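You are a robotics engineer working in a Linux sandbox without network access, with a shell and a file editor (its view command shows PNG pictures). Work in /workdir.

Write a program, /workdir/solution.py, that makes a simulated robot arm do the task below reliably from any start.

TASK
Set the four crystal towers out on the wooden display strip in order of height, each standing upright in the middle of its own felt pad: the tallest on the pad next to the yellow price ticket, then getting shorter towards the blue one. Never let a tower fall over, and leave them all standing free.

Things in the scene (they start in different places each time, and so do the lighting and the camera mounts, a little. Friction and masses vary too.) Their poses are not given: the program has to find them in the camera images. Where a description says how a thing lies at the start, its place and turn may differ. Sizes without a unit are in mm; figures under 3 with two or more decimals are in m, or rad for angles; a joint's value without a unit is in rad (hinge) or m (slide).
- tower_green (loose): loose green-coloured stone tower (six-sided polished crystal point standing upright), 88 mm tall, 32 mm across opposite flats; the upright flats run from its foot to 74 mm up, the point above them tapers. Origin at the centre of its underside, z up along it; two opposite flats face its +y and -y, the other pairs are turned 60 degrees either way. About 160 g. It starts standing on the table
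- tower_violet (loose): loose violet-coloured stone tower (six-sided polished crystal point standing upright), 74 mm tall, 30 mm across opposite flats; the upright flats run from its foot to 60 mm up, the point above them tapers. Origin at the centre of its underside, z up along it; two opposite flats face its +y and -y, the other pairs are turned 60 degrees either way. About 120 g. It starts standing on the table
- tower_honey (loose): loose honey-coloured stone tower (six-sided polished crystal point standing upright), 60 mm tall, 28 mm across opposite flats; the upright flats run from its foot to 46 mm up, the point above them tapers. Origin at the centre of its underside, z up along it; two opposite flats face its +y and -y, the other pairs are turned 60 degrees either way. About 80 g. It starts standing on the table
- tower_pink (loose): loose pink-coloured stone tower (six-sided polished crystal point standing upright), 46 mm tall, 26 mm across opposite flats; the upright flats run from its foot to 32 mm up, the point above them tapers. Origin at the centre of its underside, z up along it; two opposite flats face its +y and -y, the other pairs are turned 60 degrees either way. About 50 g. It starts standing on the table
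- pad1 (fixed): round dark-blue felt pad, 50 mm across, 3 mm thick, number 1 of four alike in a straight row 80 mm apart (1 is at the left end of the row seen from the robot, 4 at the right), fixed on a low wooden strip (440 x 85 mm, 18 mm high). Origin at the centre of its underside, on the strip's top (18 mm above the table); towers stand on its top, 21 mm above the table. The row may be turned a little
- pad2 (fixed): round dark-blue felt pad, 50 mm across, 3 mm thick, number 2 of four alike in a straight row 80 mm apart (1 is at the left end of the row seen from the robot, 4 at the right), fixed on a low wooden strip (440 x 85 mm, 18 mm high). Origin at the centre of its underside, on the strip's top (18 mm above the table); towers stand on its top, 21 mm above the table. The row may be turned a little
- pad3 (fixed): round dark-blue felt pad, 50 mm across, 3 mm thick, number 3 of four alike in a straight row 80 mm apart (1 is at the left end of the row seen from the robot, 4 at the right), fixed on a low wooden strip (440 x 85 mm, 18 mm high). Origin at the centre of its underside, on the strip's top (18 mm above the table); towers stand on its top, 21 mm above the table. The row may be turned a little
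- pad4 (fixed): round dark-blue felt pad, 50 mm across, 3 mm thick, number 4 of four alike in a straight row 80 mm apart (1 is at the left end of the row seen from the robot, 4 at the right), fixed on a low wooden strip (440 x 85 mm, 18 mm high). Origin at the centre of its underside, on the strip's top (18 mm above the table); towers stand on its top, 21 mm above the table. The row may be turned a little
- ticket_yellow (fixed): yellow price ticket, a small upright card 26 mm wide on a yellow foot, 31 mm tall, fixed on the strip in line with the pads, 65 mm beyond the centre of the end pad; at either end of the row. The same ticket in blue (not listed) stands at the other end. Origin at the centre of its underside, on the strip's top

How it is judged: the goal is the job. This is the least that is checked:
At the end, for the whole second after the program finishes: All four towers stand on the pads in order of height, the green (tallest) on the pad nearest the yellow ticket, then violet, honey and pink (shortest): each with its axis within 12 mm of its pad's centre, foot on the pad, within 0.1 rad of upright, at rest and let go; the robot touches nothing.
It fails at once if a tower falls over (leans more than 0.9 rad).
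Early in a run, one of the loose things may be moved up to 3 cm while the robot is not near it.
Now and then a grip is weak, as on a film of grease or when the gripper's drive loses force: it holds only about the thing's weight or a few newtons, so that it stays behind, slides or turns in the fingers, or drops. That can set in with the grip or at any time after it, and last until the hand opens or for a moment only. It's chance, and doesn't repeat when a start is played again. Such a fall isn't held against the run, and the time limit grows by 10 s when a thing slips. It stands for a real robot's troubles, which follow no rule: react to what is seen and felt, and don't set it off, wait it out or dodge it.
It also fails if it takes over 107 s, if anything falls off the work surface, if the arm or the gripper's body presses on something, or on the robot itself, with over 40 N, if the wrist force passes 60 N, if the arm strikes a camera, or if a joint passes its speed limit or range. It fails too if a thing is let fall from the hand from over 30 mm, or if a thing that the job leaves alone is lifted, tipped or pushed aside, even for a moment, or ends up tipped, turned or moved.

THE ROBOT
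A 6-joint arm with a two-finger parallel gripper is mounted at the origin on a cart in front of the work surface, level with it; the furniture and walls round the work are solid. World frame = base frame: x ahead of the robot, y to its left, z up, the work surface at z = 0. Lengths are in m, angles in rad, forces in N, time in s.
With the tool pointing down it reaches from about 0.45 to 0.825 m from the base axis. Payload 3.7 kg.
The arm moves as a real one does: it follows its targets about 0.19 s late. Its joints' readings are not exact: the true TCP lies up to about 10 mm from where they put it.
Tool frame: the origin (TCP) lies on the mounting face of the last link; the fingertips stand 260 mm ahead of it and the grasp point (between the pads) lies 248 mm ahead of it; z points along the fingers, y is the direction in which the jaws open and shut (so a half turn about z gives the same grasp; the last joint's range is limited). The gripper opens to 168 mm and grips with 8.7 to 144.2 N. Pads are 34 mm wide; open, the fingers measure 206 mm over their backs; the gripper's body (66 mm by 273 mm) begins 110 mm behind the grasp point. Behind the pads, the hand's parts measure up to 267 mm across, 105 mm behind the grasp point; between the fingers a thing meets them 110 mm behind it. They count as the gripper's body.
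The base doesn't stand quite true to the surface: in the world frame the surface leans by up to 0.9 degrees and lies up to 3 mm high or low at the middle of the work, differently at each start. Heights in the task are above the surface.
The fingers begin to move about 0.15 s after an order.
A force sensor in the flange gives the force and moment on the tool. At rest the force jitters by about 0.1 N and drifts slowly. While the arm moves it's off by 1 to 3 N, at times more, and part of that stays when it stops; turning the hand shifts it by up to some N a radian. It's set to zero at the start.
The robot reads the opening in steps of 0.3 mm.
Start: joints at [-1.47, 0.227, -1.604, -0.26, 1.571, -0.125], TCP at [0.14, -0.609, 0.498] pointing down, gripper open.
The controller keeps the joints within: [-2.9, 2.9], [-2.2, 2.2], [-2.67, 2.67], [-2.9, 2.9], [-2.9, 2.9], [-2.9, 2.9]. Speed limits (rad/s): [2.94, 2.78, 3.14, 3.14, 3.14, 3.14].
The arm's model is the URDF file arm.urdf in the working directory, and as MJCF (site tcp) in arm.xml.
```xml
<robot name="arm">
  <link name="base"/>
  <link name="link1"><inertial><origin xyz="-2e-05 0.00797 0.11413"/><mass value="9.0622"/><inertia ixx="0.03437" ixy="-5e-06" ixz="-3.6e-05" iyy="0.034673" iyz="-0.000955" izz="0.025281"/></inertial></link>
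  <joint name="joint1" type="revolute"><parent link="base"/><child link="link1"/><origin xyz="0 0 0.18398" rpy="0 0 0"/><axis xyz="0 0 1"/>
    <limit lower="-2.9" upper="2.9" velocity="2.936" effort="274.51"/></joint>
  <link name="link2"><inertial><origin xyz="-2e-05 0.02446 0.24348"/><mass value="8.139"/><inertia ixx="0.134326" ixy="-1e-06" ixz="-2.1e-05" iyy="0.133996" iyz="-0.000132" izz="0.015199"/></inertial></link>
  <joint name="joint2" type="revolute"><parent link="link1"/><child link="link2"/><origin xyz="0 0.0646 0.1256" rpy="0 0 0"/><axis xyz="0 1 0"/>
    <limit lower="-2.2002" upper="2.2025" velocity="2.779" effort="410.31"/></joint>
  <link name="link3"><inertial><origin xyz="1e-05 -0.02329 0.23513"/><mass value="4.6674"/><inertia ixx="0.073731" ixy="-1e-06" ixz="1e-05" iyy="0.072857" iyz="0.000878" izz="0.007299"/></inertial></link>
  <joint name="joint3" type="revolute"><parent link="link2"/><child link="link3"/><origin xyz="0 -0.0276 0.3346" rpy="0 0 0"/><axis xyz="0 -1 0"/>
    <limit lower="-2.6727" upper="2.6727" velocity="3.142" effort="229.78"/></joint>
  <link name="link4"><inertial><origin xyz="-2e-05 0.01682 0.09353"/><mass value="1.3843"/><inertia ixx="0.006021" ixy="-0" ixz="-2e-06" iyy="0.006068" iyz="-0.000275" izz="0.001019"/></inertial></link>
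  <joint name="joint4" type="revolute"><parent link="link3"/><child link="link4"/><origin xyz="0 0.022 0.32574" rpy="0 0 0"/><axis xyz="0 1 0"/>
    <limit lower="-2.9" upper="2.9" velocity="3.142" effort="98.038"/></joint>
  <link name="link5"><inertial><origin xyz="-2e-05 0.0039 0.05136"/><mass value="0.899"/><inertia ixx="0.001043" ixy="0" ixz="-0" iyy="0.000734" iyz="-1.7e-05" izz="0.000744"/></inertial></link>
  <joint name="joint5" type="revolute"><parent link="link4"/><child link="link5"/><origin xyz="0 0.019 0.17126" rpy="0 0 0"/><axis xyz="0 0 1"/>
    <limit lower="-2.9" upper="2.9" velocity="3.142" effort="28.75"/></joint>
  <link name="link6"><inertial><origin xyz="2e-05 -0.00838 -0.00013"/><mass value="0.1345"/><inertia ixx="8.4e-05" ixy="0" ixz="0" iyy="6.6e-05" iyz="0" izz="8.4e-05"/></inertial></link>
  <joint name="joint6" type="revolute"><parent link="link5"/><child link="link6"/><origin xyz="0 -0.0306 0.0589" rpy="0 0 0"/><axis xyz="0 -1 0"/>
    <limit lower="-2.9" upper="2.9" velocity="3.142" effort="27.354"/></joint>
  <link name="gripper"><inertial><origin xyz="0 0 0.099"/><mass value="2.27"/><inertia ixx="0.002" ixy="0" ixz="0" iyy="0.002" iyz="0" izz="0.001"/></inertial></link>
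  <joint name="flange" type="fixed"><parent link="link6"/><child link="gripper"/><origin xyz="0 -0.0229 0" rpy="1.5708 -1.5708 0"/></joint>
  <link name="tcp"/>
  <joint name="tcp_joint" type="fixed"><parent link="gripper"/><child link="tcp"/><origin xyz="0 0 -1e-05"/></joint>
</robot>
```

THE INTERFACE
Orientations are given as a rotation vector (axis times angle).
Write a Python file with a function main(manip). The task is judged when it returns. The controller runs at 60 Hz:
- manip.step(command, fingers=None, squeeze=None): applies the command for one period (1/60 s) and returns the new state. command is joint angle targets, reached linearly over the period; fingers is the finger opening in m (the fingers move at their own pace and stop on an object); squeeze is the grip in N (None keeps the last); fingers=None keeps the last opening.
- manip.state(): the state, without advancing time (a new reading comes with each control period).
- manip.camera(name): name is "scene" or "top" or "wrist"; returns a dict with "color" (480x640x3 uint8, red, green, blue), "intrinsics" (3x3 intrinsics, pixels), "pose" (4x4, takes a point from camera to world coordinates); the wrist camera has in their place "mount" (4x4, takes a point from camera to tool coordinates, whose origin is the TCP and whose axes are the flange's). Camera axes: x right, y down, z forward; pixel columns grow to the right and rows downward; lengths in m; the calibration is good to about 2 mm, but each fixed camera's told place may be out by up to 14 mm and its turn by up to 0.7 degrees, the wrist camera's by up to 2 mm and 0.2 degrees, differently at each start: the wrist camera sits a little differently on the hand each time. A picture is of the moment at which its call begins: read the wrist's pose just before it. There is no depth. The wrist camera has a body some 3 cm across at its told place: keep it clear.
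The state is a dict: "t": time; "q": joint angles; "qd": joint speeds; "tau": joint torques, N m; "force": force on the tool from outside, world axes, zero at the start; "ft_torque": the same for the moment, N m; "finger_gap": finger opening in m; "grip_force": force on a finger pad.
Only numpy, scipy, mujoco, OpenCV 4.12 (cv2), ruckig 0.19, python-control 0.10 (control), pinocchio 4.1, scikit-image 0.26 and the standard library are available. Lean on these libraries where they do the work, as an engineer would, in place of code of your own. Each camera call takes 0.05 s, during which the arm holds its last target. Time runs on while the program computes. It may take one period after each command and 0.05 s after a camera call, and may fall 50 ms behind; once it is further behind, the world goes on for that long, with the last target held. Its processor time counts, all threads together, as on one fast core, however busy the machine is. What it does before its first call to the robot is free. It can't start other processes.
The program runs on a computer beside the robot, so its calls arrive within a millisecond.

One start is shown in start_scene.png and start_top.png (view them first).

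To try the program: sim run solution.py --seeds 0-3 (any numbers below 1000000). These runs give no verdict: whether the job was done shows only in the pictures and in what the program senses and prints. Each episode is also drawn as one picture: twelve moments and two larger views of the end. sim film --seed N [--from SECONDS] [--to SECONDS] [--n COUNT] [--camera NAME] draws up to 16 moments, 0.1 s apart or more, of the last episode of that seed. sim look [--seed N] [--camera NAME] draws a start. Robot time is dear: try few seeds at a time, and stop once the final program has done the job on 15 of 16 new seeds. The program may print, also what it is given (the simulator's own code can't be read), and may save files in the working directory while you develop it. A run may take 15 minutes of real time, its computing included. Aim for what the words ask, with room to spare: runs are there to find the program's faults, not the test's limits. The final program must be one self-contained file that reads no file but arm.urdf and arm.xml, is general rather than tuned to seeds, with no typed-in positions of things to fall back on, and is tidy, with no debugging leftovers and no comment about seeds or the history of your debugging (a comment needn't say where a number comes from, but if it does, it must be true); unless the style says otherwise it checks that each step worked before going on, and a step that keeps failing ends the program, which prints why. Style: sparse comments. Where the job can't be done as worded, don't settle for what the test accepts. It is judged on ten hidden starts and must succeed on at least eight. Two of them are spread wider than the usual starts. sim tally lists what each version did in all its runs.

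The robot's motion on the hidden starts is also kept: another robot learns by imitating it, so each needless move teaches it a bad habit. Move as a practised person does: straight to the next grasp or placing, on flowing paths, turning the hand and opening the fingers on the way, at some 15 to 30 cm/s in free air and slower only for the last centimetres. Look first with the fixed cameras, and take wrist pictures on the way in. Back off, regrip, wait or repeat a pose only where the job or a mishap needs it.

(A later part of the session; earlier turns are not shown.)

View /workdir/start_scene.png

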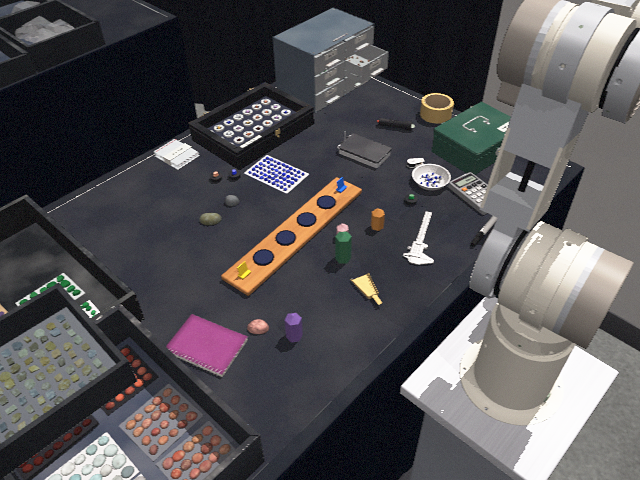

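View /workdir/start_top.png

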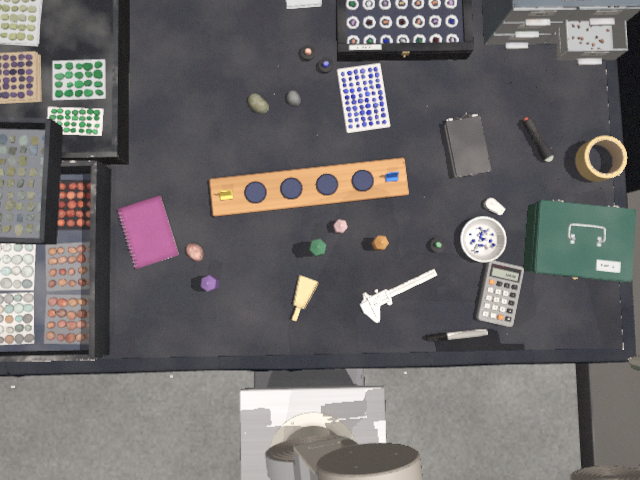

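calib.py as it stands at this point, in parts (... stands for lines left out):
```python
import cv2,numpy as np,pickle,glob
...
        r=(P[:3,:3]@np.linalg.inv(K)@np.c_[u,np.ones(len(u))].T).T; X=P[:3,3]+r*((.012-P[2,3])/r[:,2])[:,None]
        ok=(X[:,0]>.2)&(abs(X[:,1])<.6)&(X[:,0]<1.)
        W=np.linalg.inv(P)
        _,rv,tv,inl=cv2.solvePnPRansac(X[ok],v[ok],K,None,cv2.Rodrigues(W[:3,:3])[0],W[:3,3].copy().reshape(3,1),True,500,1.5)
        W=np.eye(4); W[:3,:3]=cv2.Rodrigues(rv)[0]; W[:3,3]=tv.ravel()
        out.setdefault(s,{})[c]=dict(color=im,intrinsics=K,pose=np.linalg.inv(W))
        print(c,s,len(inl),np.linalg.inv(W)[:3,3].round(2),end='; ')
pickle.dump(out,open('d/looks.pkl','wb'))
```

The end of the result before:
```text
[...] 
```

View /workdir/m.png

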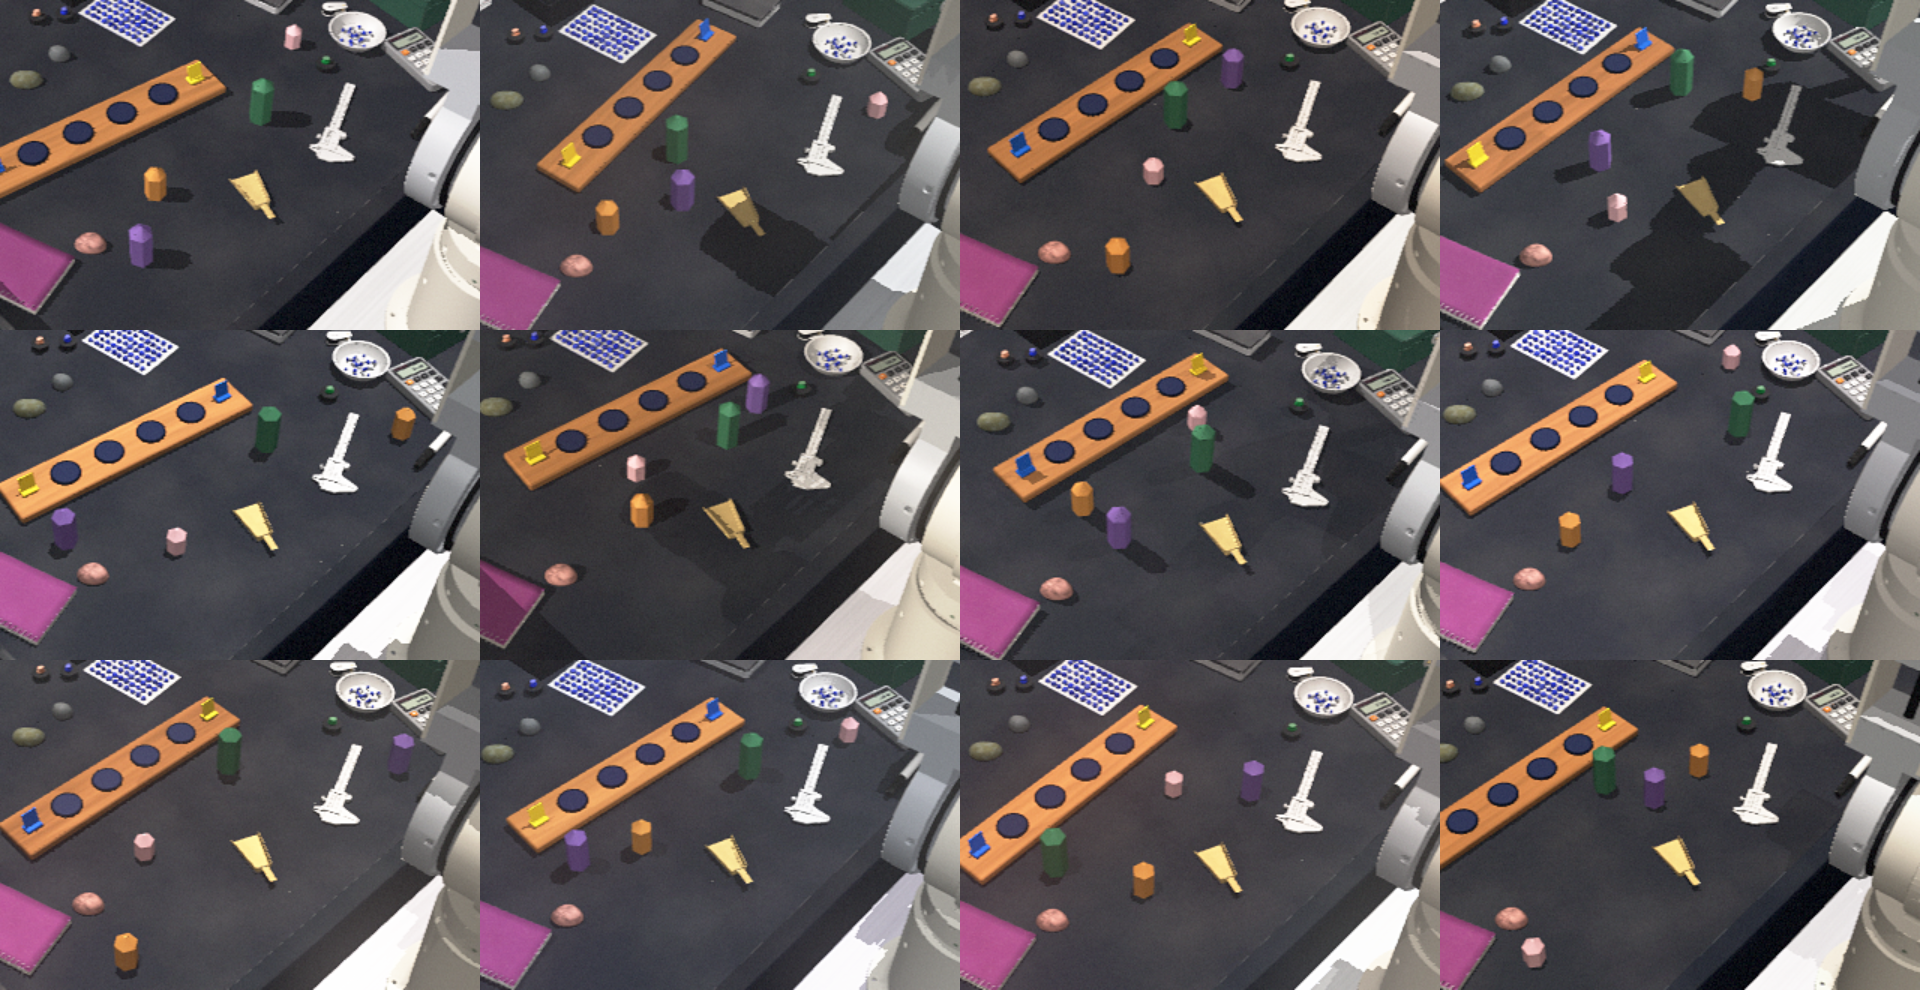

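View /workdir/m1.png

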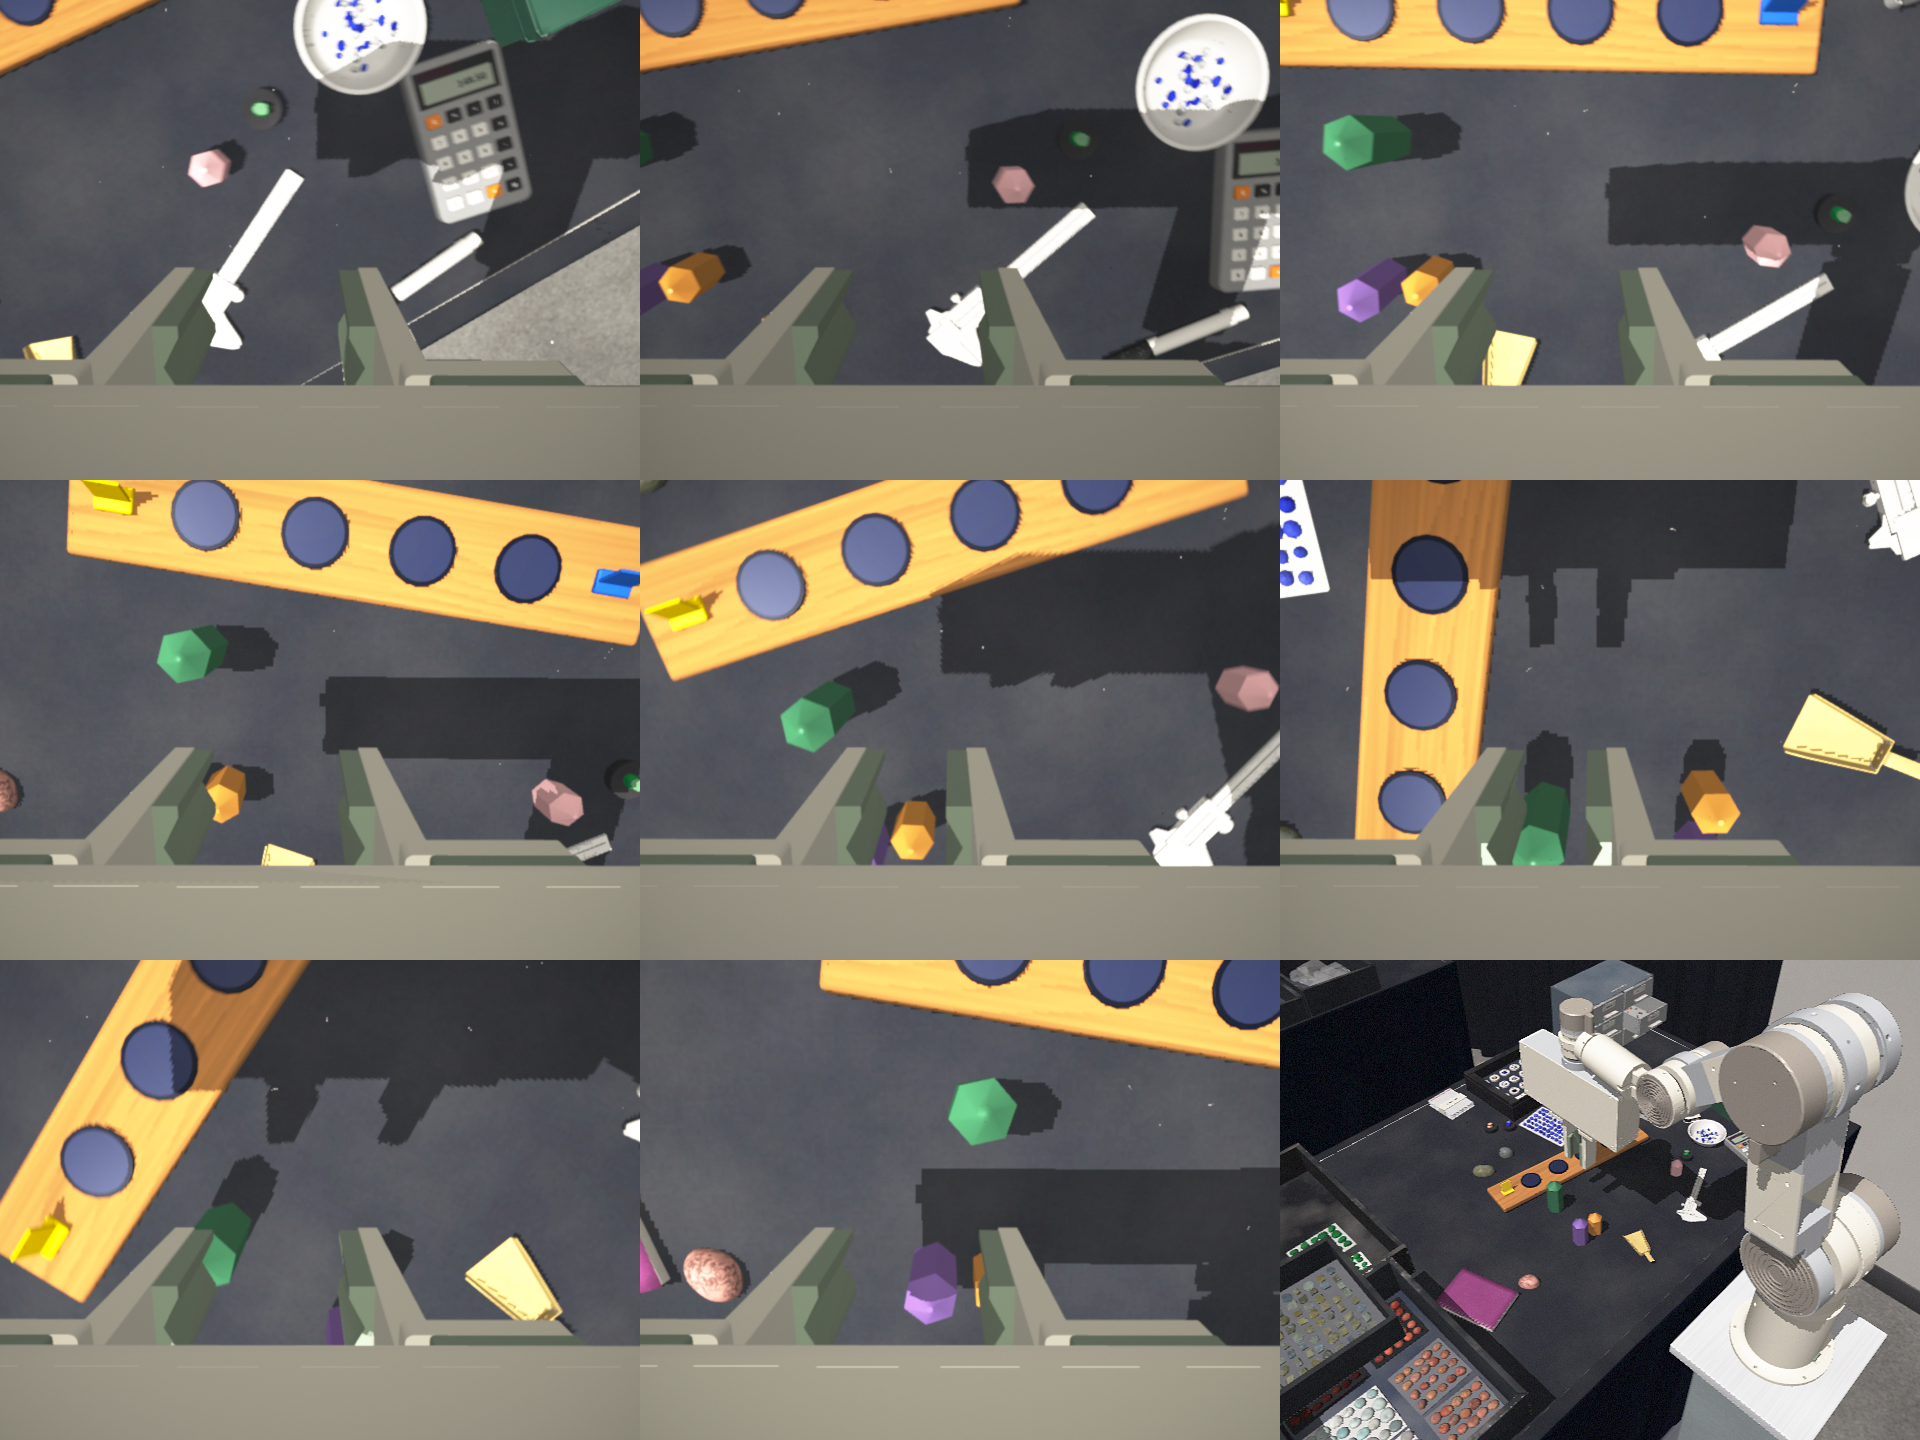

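```bash
cd /workdir; cat > vis.py <<'E'
"""Set four crystal towers on the felt pads, tallest next to the yellow ticket.

A pose is (x, y, z, yaw, pitch). The hand's pose is that of its grasp point, with z pointing
back along the fingers and the jaws along y.
"""
import itertools

import cv2
import mujoco
import numpy as np
import ruckig
from scipy.spatial.transform import Rotation

cv2.setNumThreads(1)

DT = 1 / 60
SIXTH = np.pi / 3

# colour: (height, height of the flats, width across the flats), tallest first
TOWERS = {"green": (0.088, 0.074, 0.032), "violet": (0.074, 0.060, 0.030),
          "honey": (0.060, 0.046, 0.028), "pink": (0.046, 0.032, 0.026)}
PAD_Y = np.array([0.12, 0.04, -0.04, -0.12])
PAD_RADIUS, PAD_TOP, STRIP_TOP = 0.025, 0.021, 0.018
TICKET_Y, TICKET_TOP = 0.185, 0.049

# colour: (hue, hue tolerance, least saturation, least value), hues in degrees
COLOURS = {"green": (138, 32, 0.24, 0.08), "violet": (274, 24, 0.22, 0.13),
           "honey": (35, 20, 0.42, 0.20), "pink": (2, 26, 0.07, 0.42),
           "wood": (32, 20, 0.30, 0.18), "yellow": (55, 12, 0.30, 0.25),
           "blue": (216, 22, 0.35, 0.20)}

TOOL_IN_HAND = np.array([[1, 0, 0, 0], [0, -1, 0, 0], [0, 0, -1, 0.248], [0, 0, 0, 1.0]])
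TIP, FINGER_WIDTH, FINGER_THICKNESS, PALM = 0.012, 0.034, 0.019, 0.105


class Failure(Exception):
    pass


def frame(pose):
    x, y, z, yaw, pitch = pose
    cy, sy, cp, sp = np.cos(yaw), np.sin(yaw), np.cos(pitch), np.sin(pitch)
    return np.array([[cy * cp, -sy, cy * sp, x], [sy * cp, cy, sy * sp, y],
                     [-sp, 0, cp, z], [0, 0, 0, 1]])


def moved(transform, points):
    return np.asarray(points) @ transform[:3, :3].T + transform[:3, 3]


def wrap(angle, period=2 * np.pi):
    return (angle + period / 2) % period - period / 2


def box(xs, ys, zs):
    return np.array(list(itertools.product(xs, ys, zs)), float)


def ring(radius, z, count, y=0.0, turn=0.0):
    a = turn + np.arange(count) * 2 * np.pi / count
    return np.c_[radius * np.cos(a), y + radius * np.sin(a), np.full(count, z)]


def spread(*sigmas):
    return np.diag(np.square(sigmas))


STRIP = box((-0.0425, 0.0425), (-0.22, 0.22), (0, STRIP_TOP))
PADS = [np.vstack([ring(PAD_RADIUS, z, 24, y) for z in (STRIP_TOP, PAD_TOP)]) for y in PAD_Y]
TICKETS = [box((-0.008, 0.008), (y - 0.013, y + 0.013), (STRIP_TOP, TICKET_TOP))
           for y in (TICKET_Y, -TICKET_Y)]


# ---------------------------------------------------------------- vision

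def likeness(rgb, colour):
    """How well each pixel matches a colour, from 0 to 1."""
    if colour == "felt":
        return 1 - likeness(rgb, "wood")
    hue, tolerance, saturation, value = COLOURS[colour]
    h, s, v = cv2.split(cv2.cvtColor(rgb.astype(np.float32) / 255, cv2.COLOR_RGB2HSV))
    off_hue = np.abs(h - hue)
    off_hue = np.minimum(off_hue, 360 - off_hue)
    margin = np.minimum((tolerance - off_hue) / 10,
                        np.minimum(s / saturation - 1, v / value - 1) * 2.5)
    return np.clip(margin + 0.5, 0, 1)


class View:
    """A picture with its camera, and a mask of what the hand covers in it."""

    def __init__(self, shot, hand=None, gap=None):
        self.image, self.K, self.hand = shot["color"], shot["intrinsics"], hand
        self.pose = shot["pose"] if hand is None else hand @ TOOL_IN_HAND @ shot["mount"]
        self.from_world = np.linalg.inv(self.pose)
        self.covered = np.zeros(self.image.shape[:2], np.uint8)
        if hand is not None:
            half = FINGER_WIDTH / 2 + 0.002
            for side in (-1, 1):
                inner, outer = side * (gap / 2 - 0.002), side * (gap / 2 + FINGER_THICKNESS + 0.002)
                self.paint(self.covered, moved(hand, box((-half, half), (inner, outer), (-TIP, 0.14))))
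                self.paint(self.covered, moved(hand, box((-0.02, 0.024), (inner, side * 0.14), (0.1, 0.14))))
            self.paint(self.covered, moved(hand, box((-0.033, 0.031), (-0.14, 0.14), (0.11, 0.16))))

    def project(self, points):
        p = moved(self.from_world, points) @ self.K.T
        return p[:, :2] / np.maximum(p[:, 2:], 0.01)

    def unproject(self, pixels, z):
        pixels = np.atleast_2d(pixels)
        rays = np.c_[pixels, np.ones(len(pixels))] @ np.linalg.inv(self.K).T @ self.pose[:3, :3].T
        return self.pose[:3, 3] + rays * ((z - self.pose[2, 3]) / rays[:, 2:])

    def paint(self, mask, points, value=1, grow=0, origin=(0, 0)):
        """Fill the silhouette of a convex shape."""
        hull = cv2.convexHull(np.round((self.project(points) - origin) * 16).astype(np.int32))
        cv2.fillConvexPoly(mask, hull, value, shift=4)
        if grow:
            cv2.polylines(mask, [hull], True, value, 2 * grow, shift=4)
        return mask

    def share_seen(self, points, hidden):
        """The share of the points that lie in the picture and are not hidden."""
        pixels = self.project(points).astype(np.float32)[None]
        return 1 - cv2.remap(hidden, pixels, None, cv2.INTER_NEAREST, borderValue=1).mean()

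    def rim(self, shape, transform):
        """Points of a convex shape spaced along its silhouette, and their outward normals."""
        pixels = self.project(moved(transform, shape))
        a = cv2.convexHull(pixels.astype(np.float32), returnPoints=False).ravel()
        b = np.roll(a, -1)
        sides = pixels[b] - pixels[a]
        lengths = np.linalg.norm(sides, axis=1)
        along = np.r_[0, np.cumsum(lengths)]
        count = 48
        stations = (np.arange(count) + 0.5) * along[-1] / count
        k = np.searchsorted(along, stations) - 1
        share = ((stations - along[k]) / lengths[k])[:, None]
        points = shape[a[k]] * (1 - share) + shape[b[k]] * share
        return points, sides[k, ::-1] * (1, -1) / lengths[k, None]

    def edges(self, pixels, normals, colour, hidden, reach):
        """Search along each normal for where the colour ends: (offset, found, visible)."""
        steps = np.arange(-reach - 3, reach + 4)
        grid = (pixels[:, None] + normals[:, None] * steps[:, None]).astype(np.float32)
        rgb = cv2.remap(self.image, grid, None, cv2.INTER_LINEAR).astype(np.float32)
        blind = cv2.remap(hidden, grid, None, cv2.INTER_NEAREST, borderValue=1)
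        windows = np.lib.stride_tricks.sliding_window_view
        usable = ~windows(blind, 7, axis=1).any(axis=2)
        drop = windows(likeness(rgb, colour), 7, axis=1) @ np.array([1, 1, 1, 0, -1, -1, -1]) / 3 * usable
        best = np.argmax(drop - 0.2 * np.abs(steps[3:-3]) / reach, axis=1)
        rows = np.arange(len(pixels))
        profile = rgb[rows[:, None], best[:, None] + np.arange(7)]
        contrast = profile[:, 0] - profile[:, -1]
        inside = np.einsum("nkc,nc->nk", profile - profile[:, -1:], contrast)
        inside = np.clip(inside / (np.square(contrast).sum(axis=1, keepdims=True) + 1), 0, 1)
        return best - reach + inside.sum(axis=1) - 3.5, drop[rows, best] > 0.4, usable[:, reach]

    def fit(self, parts, start, mean, cov, hidden, base=np.eye(4), reaches=(10, 5, 3)):
        """Fit the silhouettes of (shape, colour) parts, given a Gaussian prior on their pose.

        Returns the pose, its covariance, and the numbers of matched and of visible rim points.
        """
        pose, prior = np.array(start, float), np.linalg.inv(cov)
        for reach in reaches:
            transform = base @ frame(pose)
            rows = []
            for shape, colour in parts:
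                points, normals = self.rim(shape, transform)
                pixels = self.project(moved(transform, points))
                rows.append((points, normals, pixels, *self.edges(pixels, normals, colour, hidden, reach)))
            points, normals, pixels, offset, found, visible = map(np.concatenate, zip(*rows))
            jac = np.stack([((self.project(moved(base @ frame(pose + 1e-5 * e), points)) - pixels)
                             * normals).sum(axis=1) / 1e-5 for e in np.eye(5)], axis=1)
            step = np.zeros(5)
            for scale in (reach, reach / 2, reach / 3):
                weight = found / (1 + np.square((offset - jac @ step) / scale)) / EDGE_NOISE ** 2
                information = jac.T @ (jac * weight[:, None]) + prior
                step = np.linalg.solve(information, jac.T @ (weight * offset) + prior @ (mean - pose))
            pose += step
        matched = found & (np.abs(offset - jac @ step) < 1.3)
        return pose, np.linalg.inv(information), matched.sum(), (visible | matched).sum()

    def candidates(self, points, colour, hidden, radius, count):
        """Pixel shifts of a silhouette, within a radius, that best enclose a patch of the colour."""
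        pixels = self.project(points)
        band = max(3, int(np.ptp(pixels, axis=0).min() / 5))
        low = np.floor(pixels.min(axis=0)).astype(int) - band
        size = np.ceil(pixels.max(axis=0)).astype(int) + band - low
        inner = self.paint(np.zeros(size[::-1], np.float32), points, origin=low)
        outer = self.paint(np.zeros(size[::-1], np.float32), points, grow=band, origin=low) - inner
        cut = np.array([[1.0, 0, radius - low[0]], [0, 1, radius - low[1]]])
        window = tuple(size + 2 * radius)
        seen = 1 - cv2.warpAffine(hidden, cut, window, flags=cv2.INTER_NEAREST, borderValue=1)
        like = likeness(cv2.warpAffine(self.image, cut, window, flags=cv2.INTER_NEAREST), colour)
        score = cv2.matchTemplate(like * seen, inner / inner.sum() - outer / outer.sum(), cv2.TM_CCORR)
        peaks = []
        for _ in range(count):
            _, best, _, at = cv2.minMaxLoc(score)
            peaks.append((best, np.array(at) - radius))
            cv2.circle(score, at, int(size.min() / 2), -1, -1)
        return peaks


EDGE_NOISE = 1.5


class Tower:
    def __init__(self, colour):
        self.colour = colour
        self.height, self.flats, self.width = TOWERS[colour]
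        self.radius = self.width / np.sqrt(3)
        self.shape = np.vstack([ring(self.radius, 0, 6), ring(self.radius, self.flats, 6),
                                ring(0.0015, self.height, 6)])
        self.pose = self.cov = None

    def points(self, pose=None):
        return moved(frame(self.pose if pose is None else pose), self.shape)


def find_row(top):
    """The strip's pose, with its y axis along the row and pointing to the robot's left."""
    wood = (likeness(top.image, "wood") > 0.5).astype(np.uint8)
    contours, _ = cv2.findContours(wood, cv2.RETR_EXTERNAL, cv2.CHAIN_APPROX_SIMPLE)
    solid = cv2.drawContours(np.zeros_like(wood), contours, -1, 1, -1)
    solid = cv2.morphologyEx(solid, cv2.MORPH_OPEN, cv2.getStructuringElement(cv2.MORPH_ELLIPSE, (21, 21)))
    parts = [(STRIP, "wood")] + [(pad, "felt") for pad in PADS]
    best, most = None, 100
    for contour in cv2.findContours(solid, cv2.RETR_EXTERNAL, cv2.CHAIN_APPROX_SIMPLE)[0]:
        outline = top.unproject(contour[:, 0], STRIP_TOP)[:, :2].astype(np.float32)
        centre, size, angle = cv2.minAreaRect(outline)
        if max(size) < 0.3:
            continue
        yaw = wrap(np.radians(angle) + np.pi / 2 * (size[0] > size[1]), np.pi)
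        guess = np.r_[centre, 0, yaw, 0]
        pose, _, matched, _ = top.fit(parts, guess, guess, spread(0.03, 0.03, 1e-4, 0.1, 1e-4), top.covered)
        if matched > most:
            best, most = pose, matched
    return best
E
cat > t1.py <<'E'
from vis import *
import pickle,time,glob
L=pickle.load(open('d/looks.pkl','rb'))
for s,o in L.items():
    t=time.time(); top=View(o['top']); row=find_row(top); t1=time.time()-t
    out=[]
    for c in TOWERS:
        tw=Tower(c); p=tw.points(np.r_[.55,0,0,0,0])
        pk=top.candidates(p,c,top.covered,190,3)
        out.append(c+' '+' '.join(f'{b:.2f}' for b,_ in pk))
    print(s,None if row is None else row.round(3),round(t1,3),round(time.time()-t,3),out)
E
python t1.py
cat > t2.py <<'E'
from vis import *
import pickle,time,glob
np.set_printoptions(suppress=True,linewidth=200)
for k,f in enumerate(sorted(glob.glob('d/p*.pkl'))):
    o=pickle.load(open(f,'rb')); top=View(o['top']); row=find_row(top); print('row',row.round(4))
    tws=[]
    for c in TOWERS:
        tw=Tower(c); p0=np.r_[.55,0,0,0,0]; p=tw.points(p0)
        b,sh=top.candidates(p,c,top.covered,190,1)[0]
        g=np.r_[top.unproject(top.project([[.55,0,tw.height/2]])+sh,tw.height/2)[0,:2],0,0,0]
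        r=[top.fit([(tw.shape,c)],g+[0,0,0,y,0],g+[0,0,0,y,0],spread(.02,.02,1e-4,3,1e-4),top.covered,reaches=(3,2,2,2,2)) for y in (-.35,0,.35)]
        print(c,[(x[0][[0,1,3]].round(3),x[2]) for x in r]); tw.pose=r[1][0]; tws.append(tw)
    ims=[]
    for pic in o['pics']:
        v=View(pic,pic['T']@np.linalg.inv(TOOL_IN_HAND),pic['s']['finger_gap']); im=v.image.copy(); im[v.covered>0]//=2
        t=time.time()
        parts=[(STRIP,'wood')]+[(p,'felt') for p in PADS]
        for pp in (parts,parts[1:]):
          r=v.fit(pp,row,row,spread(.02,.02,.01,.03,1e-4),v.covered,reaches=(30,15,6,3)); print(' row',(r[0]*1000).round(1),np.sqrt(np.diag(r[1]))[:4].round(4)*1000,r[2:],round(time.time()-t,3))
        def draw(p): cv2.polylines(im,[cv2.convexHull(np.round(v.project(p)*16).astype(np.int32))],True,(255,255,255),1,shift=4)
        for sh,_ in parts: draw(moved(frame(r[0]),sh))
        for tw in tws:
            if v.share_seen(tw.points(),v.covered)<.5: continue
            t=time.time()
            b,sh=v.candidates(tw.points(),tw.colour,v.covered,60,1)[0]
            mid=tw.pose[:3]+[0,0,tw.height/2]; g=tw.pose.copy(); g[:2]=v.unproject(v.project([mid])+sh,mid[2])[0,:2]
            rr=max([v.fit([(tw.shape,tw.colour)],g+[0,0,0,y,0],g,spread(.02,.02,.01,3,1e-4),v.covered,reaches=(8,4,3)) for y in (0,.52)],key=lambda x:x[2])
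            print('    ',tw.colour,round(b,2),(rr[0]*1000).round(1),np.sqrt(np.diag(rr[1]))[:4].round(4)*1000,rr[2:],round(time.time()-t,3)); draw(tw.points(rr[0]))
        ims.append(im[...,::-1])
    ims.append(ims[0]*0)
    cv2.imwrite(f'm{k}.png',np.vstack([np.hstack(ims[i:i+3]) for i in (0,3,6)]))
E
python t2.py
```

View /workdir/m1.png

```text
10 [ 0.659  0.085 -0.    -0.142 -0.   ] 0.022 0.036 ['green 0.74 0.07 0.05', 'violet 0.80 0.22 0.09', 'honey 0.76 0.37 0.36', 'pink 0.86 0.61 0.39']
11 [ 0.606  0.112 -0.    -0.189 -0.   ] 0.015 0.028 ['green 0.82 0.07 0.06', 'violet 0.72 0.06 0.02', 'honey 0.78 0.42 0.41', 'pink 0.77 0.64 0.27']
12 [ 0.626  0.134 -0.    -0.13  -0.   ] 0.014 0.027 ['green 0.74 0.08 0.07', 'violet 0.71 0.05 0.03', 'honey 0.71 0.41 0.35', 'pink 0.84 0.63 0.30']
13 [ 0.607  0.051 -0.    -0.096 -0.   ] 0.015 0.03 ['green 0.75 0.05 0.05', 'violet 0.79 0.03 0.02', 'honey 0.77 0.35 0.32', 'pink 0.83 0.59 0.25']
14 [ 0.615 -0.03  -0.     0.143 -0.   ] 0.015 0.029 ['green 0.84 0.08 0.05', 'violet 0.81 0.01 0.01', 'honey 0.83 0.41 0.36', 'pink 0.75 0.61 0.31']
15 [ 0.606 -0.003 -0.    -0.182 -0.   ] 0.015 0.029 ['green 0.37 0.04 0.04', 'violet 0.74 0.04 0.04', 'honey 0.72 0.27 0.26', 'pink 0.61 0.58 0.36']
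16 [ 0.639  0.028 -0.    -0.063 -0.   ] 0.014 0.026 ['green 0.81 0.07 0.06', 'violet 0.87 0.08 0.06', 'honey 0.84 0.37 0.35', 'pink 0.85 0.64 0.30']
17 [ 0.606  0.002 -0.    -0.055 -0.   ] 0.013 0.025 ['green 0.72 0.06 0.06', 'violet 0.68 0.02 0.02', 'honey 0.82 0.52 0.47', 'pink 0.85 0.61 0.31']
18 [ 0.64   0.097 -0.    -0.169 -0.   ] 0.013 0.026 ['green 0.79 0.08 0.06', 'violet 0.75 0.06 0.04', 'honey 0.83 0.41 0.39', 'pink 0.87 0.58 0.31']
19 [ 0.65   0.022 -0.    -0.177 -0.   ] 0.014 0.029 ['green 0.78 0.07 0.06', 'violet 0.65 0.22 0.11', 'honey 0.79 0.33 0.33', 'pink 0.90 0.61 0.32']
20 [ 0.634  0.035 -0.     0.008 -0.   ] 0.016 0.03 ['green 0.76 0.06 0.06', 'violet 0.81 0.02 0.01', 'honey 0.62 0.36 0.34', 'pink 0.81 0.61 0.33']
21 [ 0.593  0.065 -0.    -0.165 -0.   ] 0.015 0.03 ['green 0.69 0.05 0.05', 'violet 0.71 0.12 0.10', 'honey 0.66 0.30 0.29', 'pink 0.88 0.60 0.28']
22 [ 0.635 -0.041 -0.     0.06  -0.   ] 0.014 0.029 ['green 0.78 0.07 0.06', 'violet 0.70 0.06 0.05', 'honey 0.81 0.40 0.37', 'pink 0.84 0.62 0.36']
23 [ 0.603 -0.02  -0.    -0.155 -0.   ] 0.016 0.031 ['green 0.82 0.08 0.08', 'violet 0.75 0.11 0.06', 'honey 0.81 0.44 0.43', 'pink 0.89 0.60 0.38']
24 [ 0.621 -0.021 -0.     0.001 -0.   ] 0.015 0.03 ['green 0.79 0.11 0.06', 'violet 0.85 0.07 0.06', 'honey 0.66 0.37 0.32', 'pink 0.84 0.62 0.18']
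25 [ 0.632 -0.018 -0.    -0.054 -0.   ] 0.016 0.03 ['green 0.76 0.06 0.05', 'violet 0.85 0.20 0.13', 'honey 0.83 0.44 0.36', 'pink 0.84 0.59 0.31']
26 [ 0.613  0.055 -0.     0.084 -0.   ] 0.014 0.03 ['green 0.74 0.07 0.06', 'violet 0.82 0.07 0.03', 'honey 0.86 0.28 0.28', 'pink 0.91 0.63 0.27']
27 [ 0.62   0.035 -0.    -0.072 -0.   ] 0.018 0.035 ['green 0.66 0.11 0.07', 'violet 0.82 0.05 0.02', 'honey 0.78 0.36 0.36', 'pink 0.81 0.62 0.28']
28 [ 0.643  0.141 -0.    -0.19  -0.   ] 0.015 0.03 ['green 0.62 0.18 0.06', 'violet 0.82 0.07 0.05', 'honey 0.83 0.36 0.36', 'pink 0.84 0.61 0.25']
29 [ 0.627 -0.054 -0.    -0.095 -0.   ] 0.017 0.032 ['green 0.82 0.06 0.06', 'violet 0.77 0.10 0.04', 'honey 0.79 0.39 0.35', 'pink 0.89 0.62 0.35']
30 [ 0.617  0.027 -0.     0.035 -0.   ] 0.014 0.029 ['green 0.75 0.06 0.05', 'violet 0.77 0.16 0.05', 'honey 0.75 0.37 0.36', 'pink 0.86 0.61 0.33']
31 [ 0.603  0.064 -0.    -0.013 -0.   ] 0.019 0.038 ['green 0.81 0.07 0.06', 'violet 0.64 0.19 0.03', 'honey 0.80 0.48 0.41', 'pink 0.89 0.65 0.29']
32 [ 0.642  0.052 -0.    -0.073 -0.   ] 0.016 0.029 ['green 0.80 0.07 0.07', 'violet 0.73 0.04 0.04', 'honey 0.73 0.29 0.29', 'pink 0.82 0.61 0.26']
33 [ 0.582  0.004 -0.    -0.102 -0.   ] 0.015 0.029 ['green 0.72 0.08 0.06', 'violet 0.74 0.09 0.06', 'honey 0.71 0.26 0.24', 'pink 0.81 0.61 0.37']
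34 [ 0.617  0.087 -0.     0.059 -0.   ] 0.012 0.025 ['green 0.43 0.06 0.06', 'violet 0.72 0.04 0.03', 'honey 0.84 0.43 0.39', 'pink 0.82 0.58 0.31']
35 [ 0.59  -0.016 -0.     0.177 -0.   ] 0.013 0.025 ['green 0.53 0.06 0.05', 'violet 0.72 0.11 0.09', 'honey 0.83 0.35 0.34', 'pink 0.84 0.62 0.26']
36 [ 0.621  0.089 -0.    -0.039 -0.   ] 0.012 0.025 ['green 0.74 0.07 0.06', 'violet 0.78 0.07 0.05', 'honey 0.82 0.54 0.51', 'pink 0.84 0.62 0.29']
37 [ 0.614  0.053 -0.     0.08  -0.   ] 0.018 0.031 ['green 0.78 0.07 0.06', 'violet 0.74 0.06 0.04', 'honey 0.82 0.37 0.31', 'pink 0.84 0.61 0.28']
38 [ 0.615  0.035 -0.     0.051 -0.   ] 0.014 0.031 ['green 0.71 0.05 0.05', 'violet 0.84 0.25 0.22', 'honey 0.81 0.34 0.31', 'pink 0.85 0.60 0.33']
39 [ 0.62  -0.053 -0.    -0.079 -0.   ] 0.017 0.032 ['green 0.73 0.11 0.06', 'violet 0.82 0.05 0.05', 'honey 0.84 0.35 0.31', 'pink 0.86 0.63 0.30']
row [ 0.6017  0.0825 -0.      0.1779 -0.    ]
green [(array([ 0.397,  0.17 , -0.27 ]), np.int64(31)), (array([ 0.397,  0.17 , -0.268]), np.int64(31)), (array([0.397, 0.17 , 0.774]), np.int64(30))]
violet [(array([ 0.432,  0.008, -0.731]), np.int64(48)), (array([0.432, 0.008, 0.282]), np.int64(48)), (array([0.432, 0.008, 0.29 ]), np.int64(48))]
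honey [(array([ 0.499,  0.164, -0.692]), np.int64(48)), (array([0.499, 0.164, 0.339]), np.int64(48)), (array([0.499, 0.164, 0.351]), np.int64(48))]
pink [(array([ 0.505, -0.091, -0.512]), np.int64(48)), (array([ 0.505, -0.091, -0.491]), np.int64(48)), (array([ 0.505, -0.091,  0.531]), np.int64(48))]
 row [606.2  70.8  -0.6 175.6  -0. ] [ 7.   3.8  9.6 28. ] (np.int64(3), np.int64(3)) 0.008
 row [601.7  82.5  -0.  177.9  -0. ] [20. 20. 10. 30.] (np.int64(0), np.int64(0)) 0.014
     pink 0.93 [ 508.4 -103.3   -6.2 -488.7    0. ] [ 0.8  2.   3.9 49.2] (np.int64(47), np.int64(48)) 0.004
 row [605.9  69.4  -9.6 183.6  -0. ] [1.  1.3 3.  5.1] (np.int64(49), np.int64(61)) 0.008
 row [605.5  68.9  -8.1 182.2   0. ] [1.  1.3 3.1 6.3] (np.int64(47), np.int64(52)) 0.014
     violet 0.92 [434.6  -4.8  -8.3 255.9   0. ] [ 0.7  1.8  3.5 52.4] (np.int64(38), np.int64(38)) 0.004
     pink 0.92 [ 508.5 -105.4   -4.7 -491.7    0. ] [ 0.2  1.   4.2 40.1] (np.int64(48), np.int64(48)) 0.004
 row [605.5  68.5 -11.9 187.8   0. ] [0.2 0.3 0.7 2.2] (np.int64(136), np.int64(157)) 0.008
 row [605.4  68.4 -11.6 186.3   0. ] [0.2 0.3 0.8 2.4] (np.int64(127), np.int64(136)) 0.014
     pink 0.28 [ 495.8  -97.3    7.3 -488.2   -0. ] [ 1.3  0.6  7.8 92.1] (np.int64(10), np.int64(48)) 0.004
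 row [605.5  67.2 -11.1 186.9   0. ] [0.1 0.1 0.4 1.2] (np.int64(219), np.int64(229)) 0.008
 row [605.5  67.1 -10.6 186.9   0. ] [0.1 0.2 0.5 1.3] (np.int64(186), np.int64(192)) 0.014
     violet 0.91 [433.3  -8.8  -8.5 275.1   0. ] [ 1.5  0.3  3.1 44.9] (np.int64(47), np.int64(47)) 0.005
     honey 0.91 [500.3 147.7  -7.7 337.3   0. ] [ 1.   1.6  3.4 44.6] (np.int64(48), np.int64(48)) 0.005
     pink 0.35 [ 508.5 -107.7   -6.4 -475.6    0. ] [ 1.2  1.1  4.6 51.2] (np.int64(35), np.int64(48)) 0.005
 row [606.   67.2 -10.7 186.8   0. ] [0.1 0.2 0.4 1.2] (np.int64(211), np.int64(226)) 0.01
 row [606.   67.1 -10.3 186.5   0. ] [0.1 0.2 0.5 1.4] (np.int64(183), np.int64(192)) 0.018
     pink 0.28 [ 509.9 -107.2   -0.9 -483.9   -0. ] [ 1.8  0.9  8.1 61.5] (np.int64(22), np.int64(48)) 0.005
 row [608.5  66.9 -13.9 181.7   0. ] [0.5 0.2 1.1 3. ] (np.int64(77), np.int64(101)) 0.01
 row [607.6  66.7 -11.1 181.6   0. ] [0.6 0.3 1.6 3.8] (np.int64(75), np.int64(76)) 0.018
     violet 0.92 [435.6  -8.7  -8.4 225.2   0. ] [ 0.9  0.7  2.5 31.3] (np.int64(48), np.int64(48)) 0.006
     pink 0.2 [ 488.5 -113.1   -0.6  -96.7   -0. ] [  1.2   1.2   9.5 129.2] (np.int64(4), np.int64(48)) 0.005
 row [606.9  66.5 -11.8 189.3   0. ] [0.2 0.2 0.8 2.2] (np.int64(120), np.int64(132)) 0.01
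 row [606.8  66.4 -11.  188.1   0. ] [0.3 0.2 0.8 2.4] (np.int64(110), np.int64(111)) 0.017
     violet 0.91 [434.6  -8.8  -9.4 263.8   0. ] [ 1.   0.4  2.2 36.5] (np.int64(47), np.int64(48)) 0.004
     pink 0.44 [ 509.8 -108.3   -5.5 -481.1    0. ] [ 0.5  0.6  3.7 39.6] (np.int64(37), np.int64(48)) 0.004
 row [606.5  66.  -10.5 187.6   0. ] [0.1 0.1 0.3 1. ] (np.int64(206), np.int64(216)) 0.008
 row [606.5  66.  -10.2 187.1   0. ] [0.1 0.1 0.3 1.2] (np.int64(185), np.int64(187)) 0.014
     pink 0.59 [ 509.2 -109.5   -7.1 -489.2    0. ] [ 0.7  1.6  2.5 42.8] (np.int64(48), np.int64(48)) 0.004
row [ 0.6618 -0.0573  0.     -0.1689 -0.    ]
green [(array([ 0.585,  0.07 , -0.272]), np.int64(34)), (array([ 0.585,  0.07 , -0.221]), np.int64(32)), (array([0.586, 0.07 , 0.691]), np.int64(37))]
violet [(array([ 0.472,  0.102, -0.173]), np.int64(47)), (array([ 0.472,  0.102, -0.162]), np.int64(46)), (array([ 0.472,  0.102, -0.088]), np.int64(42))]
honey [(array([ 0.458,  0.031, -0.008]), np.int64(48)), (array([ 0.459,  0.031, -0.003]), np.int64(48)), (array([0.459, 0.031, 0.017]), np.int64(48))]
pink [(array([ 0.454, -0.221, -0.812]), np.int64(48)), (array([ 0.454, -0.221,  0.195]), np.int64(48)), (array([ 0.454, -0.221,  0.203]), np.int64(48))]
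 row [ 644.4  -53.8  -14.2 -153.    -0. ] [ 3.6  2.9  8.1 10. ] (np.int64(20), np.int64(23)) 0.009
 row [ 642.8  -57.2   -6.  -173.    -0. ] [ 5.   3.4  9.  29.1] (np.int64(16), np.int64(16)) 0.016
     pink 0.75 [ 437.6 -219.2   -5.5  223.     0. ] [ 0.3  1.1  4.6 43.9] (np.int64(48), np.int64(48)) 0.004
 row [ 644.1  -56.1  -12.4 -150.6   -0. ] [1.  1.3 3.3 3. ] (np.int64(38), np.int64(48)) 0.008
 row [ 642.9  -57.2   -9.4 -159.2   -0. ] [0.9 1.2 3.2 6. ] (np.int64(35), np.int64(35)) 0.015
     honey 0.96 [449.1  56.2  -7.    9.6   0. ] [ 0.5  2.2  3.3 46.6] (np.int64(48), np.int64(48)) 0.004
     pink 0.91 [ 438.1 -220.9   -6.1  249.8    0. ] [ 0.8  0.5  4.5 43.1] (np.int64(48), np.int64(48)) 0.004
 row [ 643.9  -58.7  -11.  -156.3   -0. ] [0.2 0.2 0.7 1.6] (np.int64(112), np.int64(126)) 0.008
 row [ 643.7  -58.8  -10.6 -156.8   -0. ] [0.2 0.2 0.7 1.8] (np.int64(102), np.int64(106)) 0.014
     green 0.85 [ 566.3   68.7   -9.8 -321.9    0. ] [ 0.2  1.3  2.7 35.2] (np.int64(45), np.int64(48)) 0.005
     violet 0.89 [ 451.2   98.8   -9.6 -178.5    0. ] [ 1.   1.8  3.2 36.9] (np.int64(41), np.int64(48)) 0.005
     pink 0.89 [ 438.7 -221.8   -5.5  239.2    0. ] [ 1.2  1.3  3.8 47.4] (np.int64(48), np.int64(48)) 0.005
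 row [ 643.3  -60.7  -11.3 -160.1   -0. ] [0.1 0.1 0.4 1.2] (np.int64(206), np.int64(216)) 0.013
 row [ 643.3  -60.7  -11.  -159.4    0. ] [0.1 0.1 0.5 1.5] (np.int64(179), np.int64(185)) 0.021
     green 0.88 [ 566.    67.   -11.2 -310.9    0. ] [ 0.4  0.8  2.8 31. ] (np.int64(45), np.int64(48)) 0.005
     honey 0.66 [449.4  52.8  -6.2  36.7   0. ] [ 2.3  0.8  5.6 60. ] (np.int64(28), np.int64(28)) 0.004
     pink 0.92 [ 437.5 -224.6   -8.2  247.3    0. ] [ 1.7  2.   3.6 53. ] (np.int64(48), np.int64(48)) 0.005
 row [ 642.8  -61.   -11.  -163.     0. ] [0.1 0.1 0.5 1.2] (np.int64(183), np.int64(188)) 0.01
 row [ 642.8  -61.   -10.8 -162.     0. ] [0.1 0.1 0.6 1.5] (np.int64(154), np.int64(157)) 0.018
     green 0.87 [ 566.5   66.8   -9.1 -335.6    0. ] [ 0.3  1.   2.4 30.3] (np.int64(47), np.int64(48)) 0.005
     honey 0.82 [449.5  53.4  -5.8  43.3   0. ] [ 1.8  1.4  4.8 55.9] (np.int64(28), np.int64(28)) 0.005
     pink 0.92 [ 436.8 -222.7   -6.1  232.2    0. ] [ 1.4  1.5  3.2 49.2] (np.int64(48), np.int64(48)) 0.004
 row [ 643.2  -58.6  -11.  -157.8    0. ] [0.3 0.2 0.7 2.3] (np.int64(123), np.int64(150)) 0.009
 row [ 643.   -58.6  -10.3 -158.9    0. ] [0.3 0.2 0.6 2.4] (np.int64(126), np.int64(131)) 0.016
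     honey 0.94 [449.2  54.5  -5.8   7.7   0. ] [ 0.8  1.2  2.6 35. ] (np.int64(48), np.int64(48)) 0.005
 row [ 644.   -58.1  -12.  -151.5    0. ] [0.3 0.2 0.8 2.2] (np.int64(106), np.int64(138)) 0.012
 row [ 643.8  -58.3  -11.2 -151.5    0. ] [0.3 0.2 0.8 2.5] (np.int64(101), np.int64(116)) 0.019
 row [ 644.5  -61.9   -9.2 -158.9   -0. ] [0.2 0.3 0.9 2.3] (np.int64(60), np.int64(75)) 0.01
 row [ 644.3  -61.7   -8.7 -157.9   -0. ] [0.2 0.4 1.1 2.4] (np.int64(60), np.int64(63)) 0.017
     green 0.93 [ 566.6   64.6  -11.6 -323.8    0. ] [ 0.3  0.3  2.3 26.6] (np.int64(43), np.int64(48)) 0.005
     violet 0.94 [ 452.2   94.9   -7.7 -181.     0. ] [ 1.   0.2  2.1 28.9] (np.int64(48), np.int64(48)) 0.005
```

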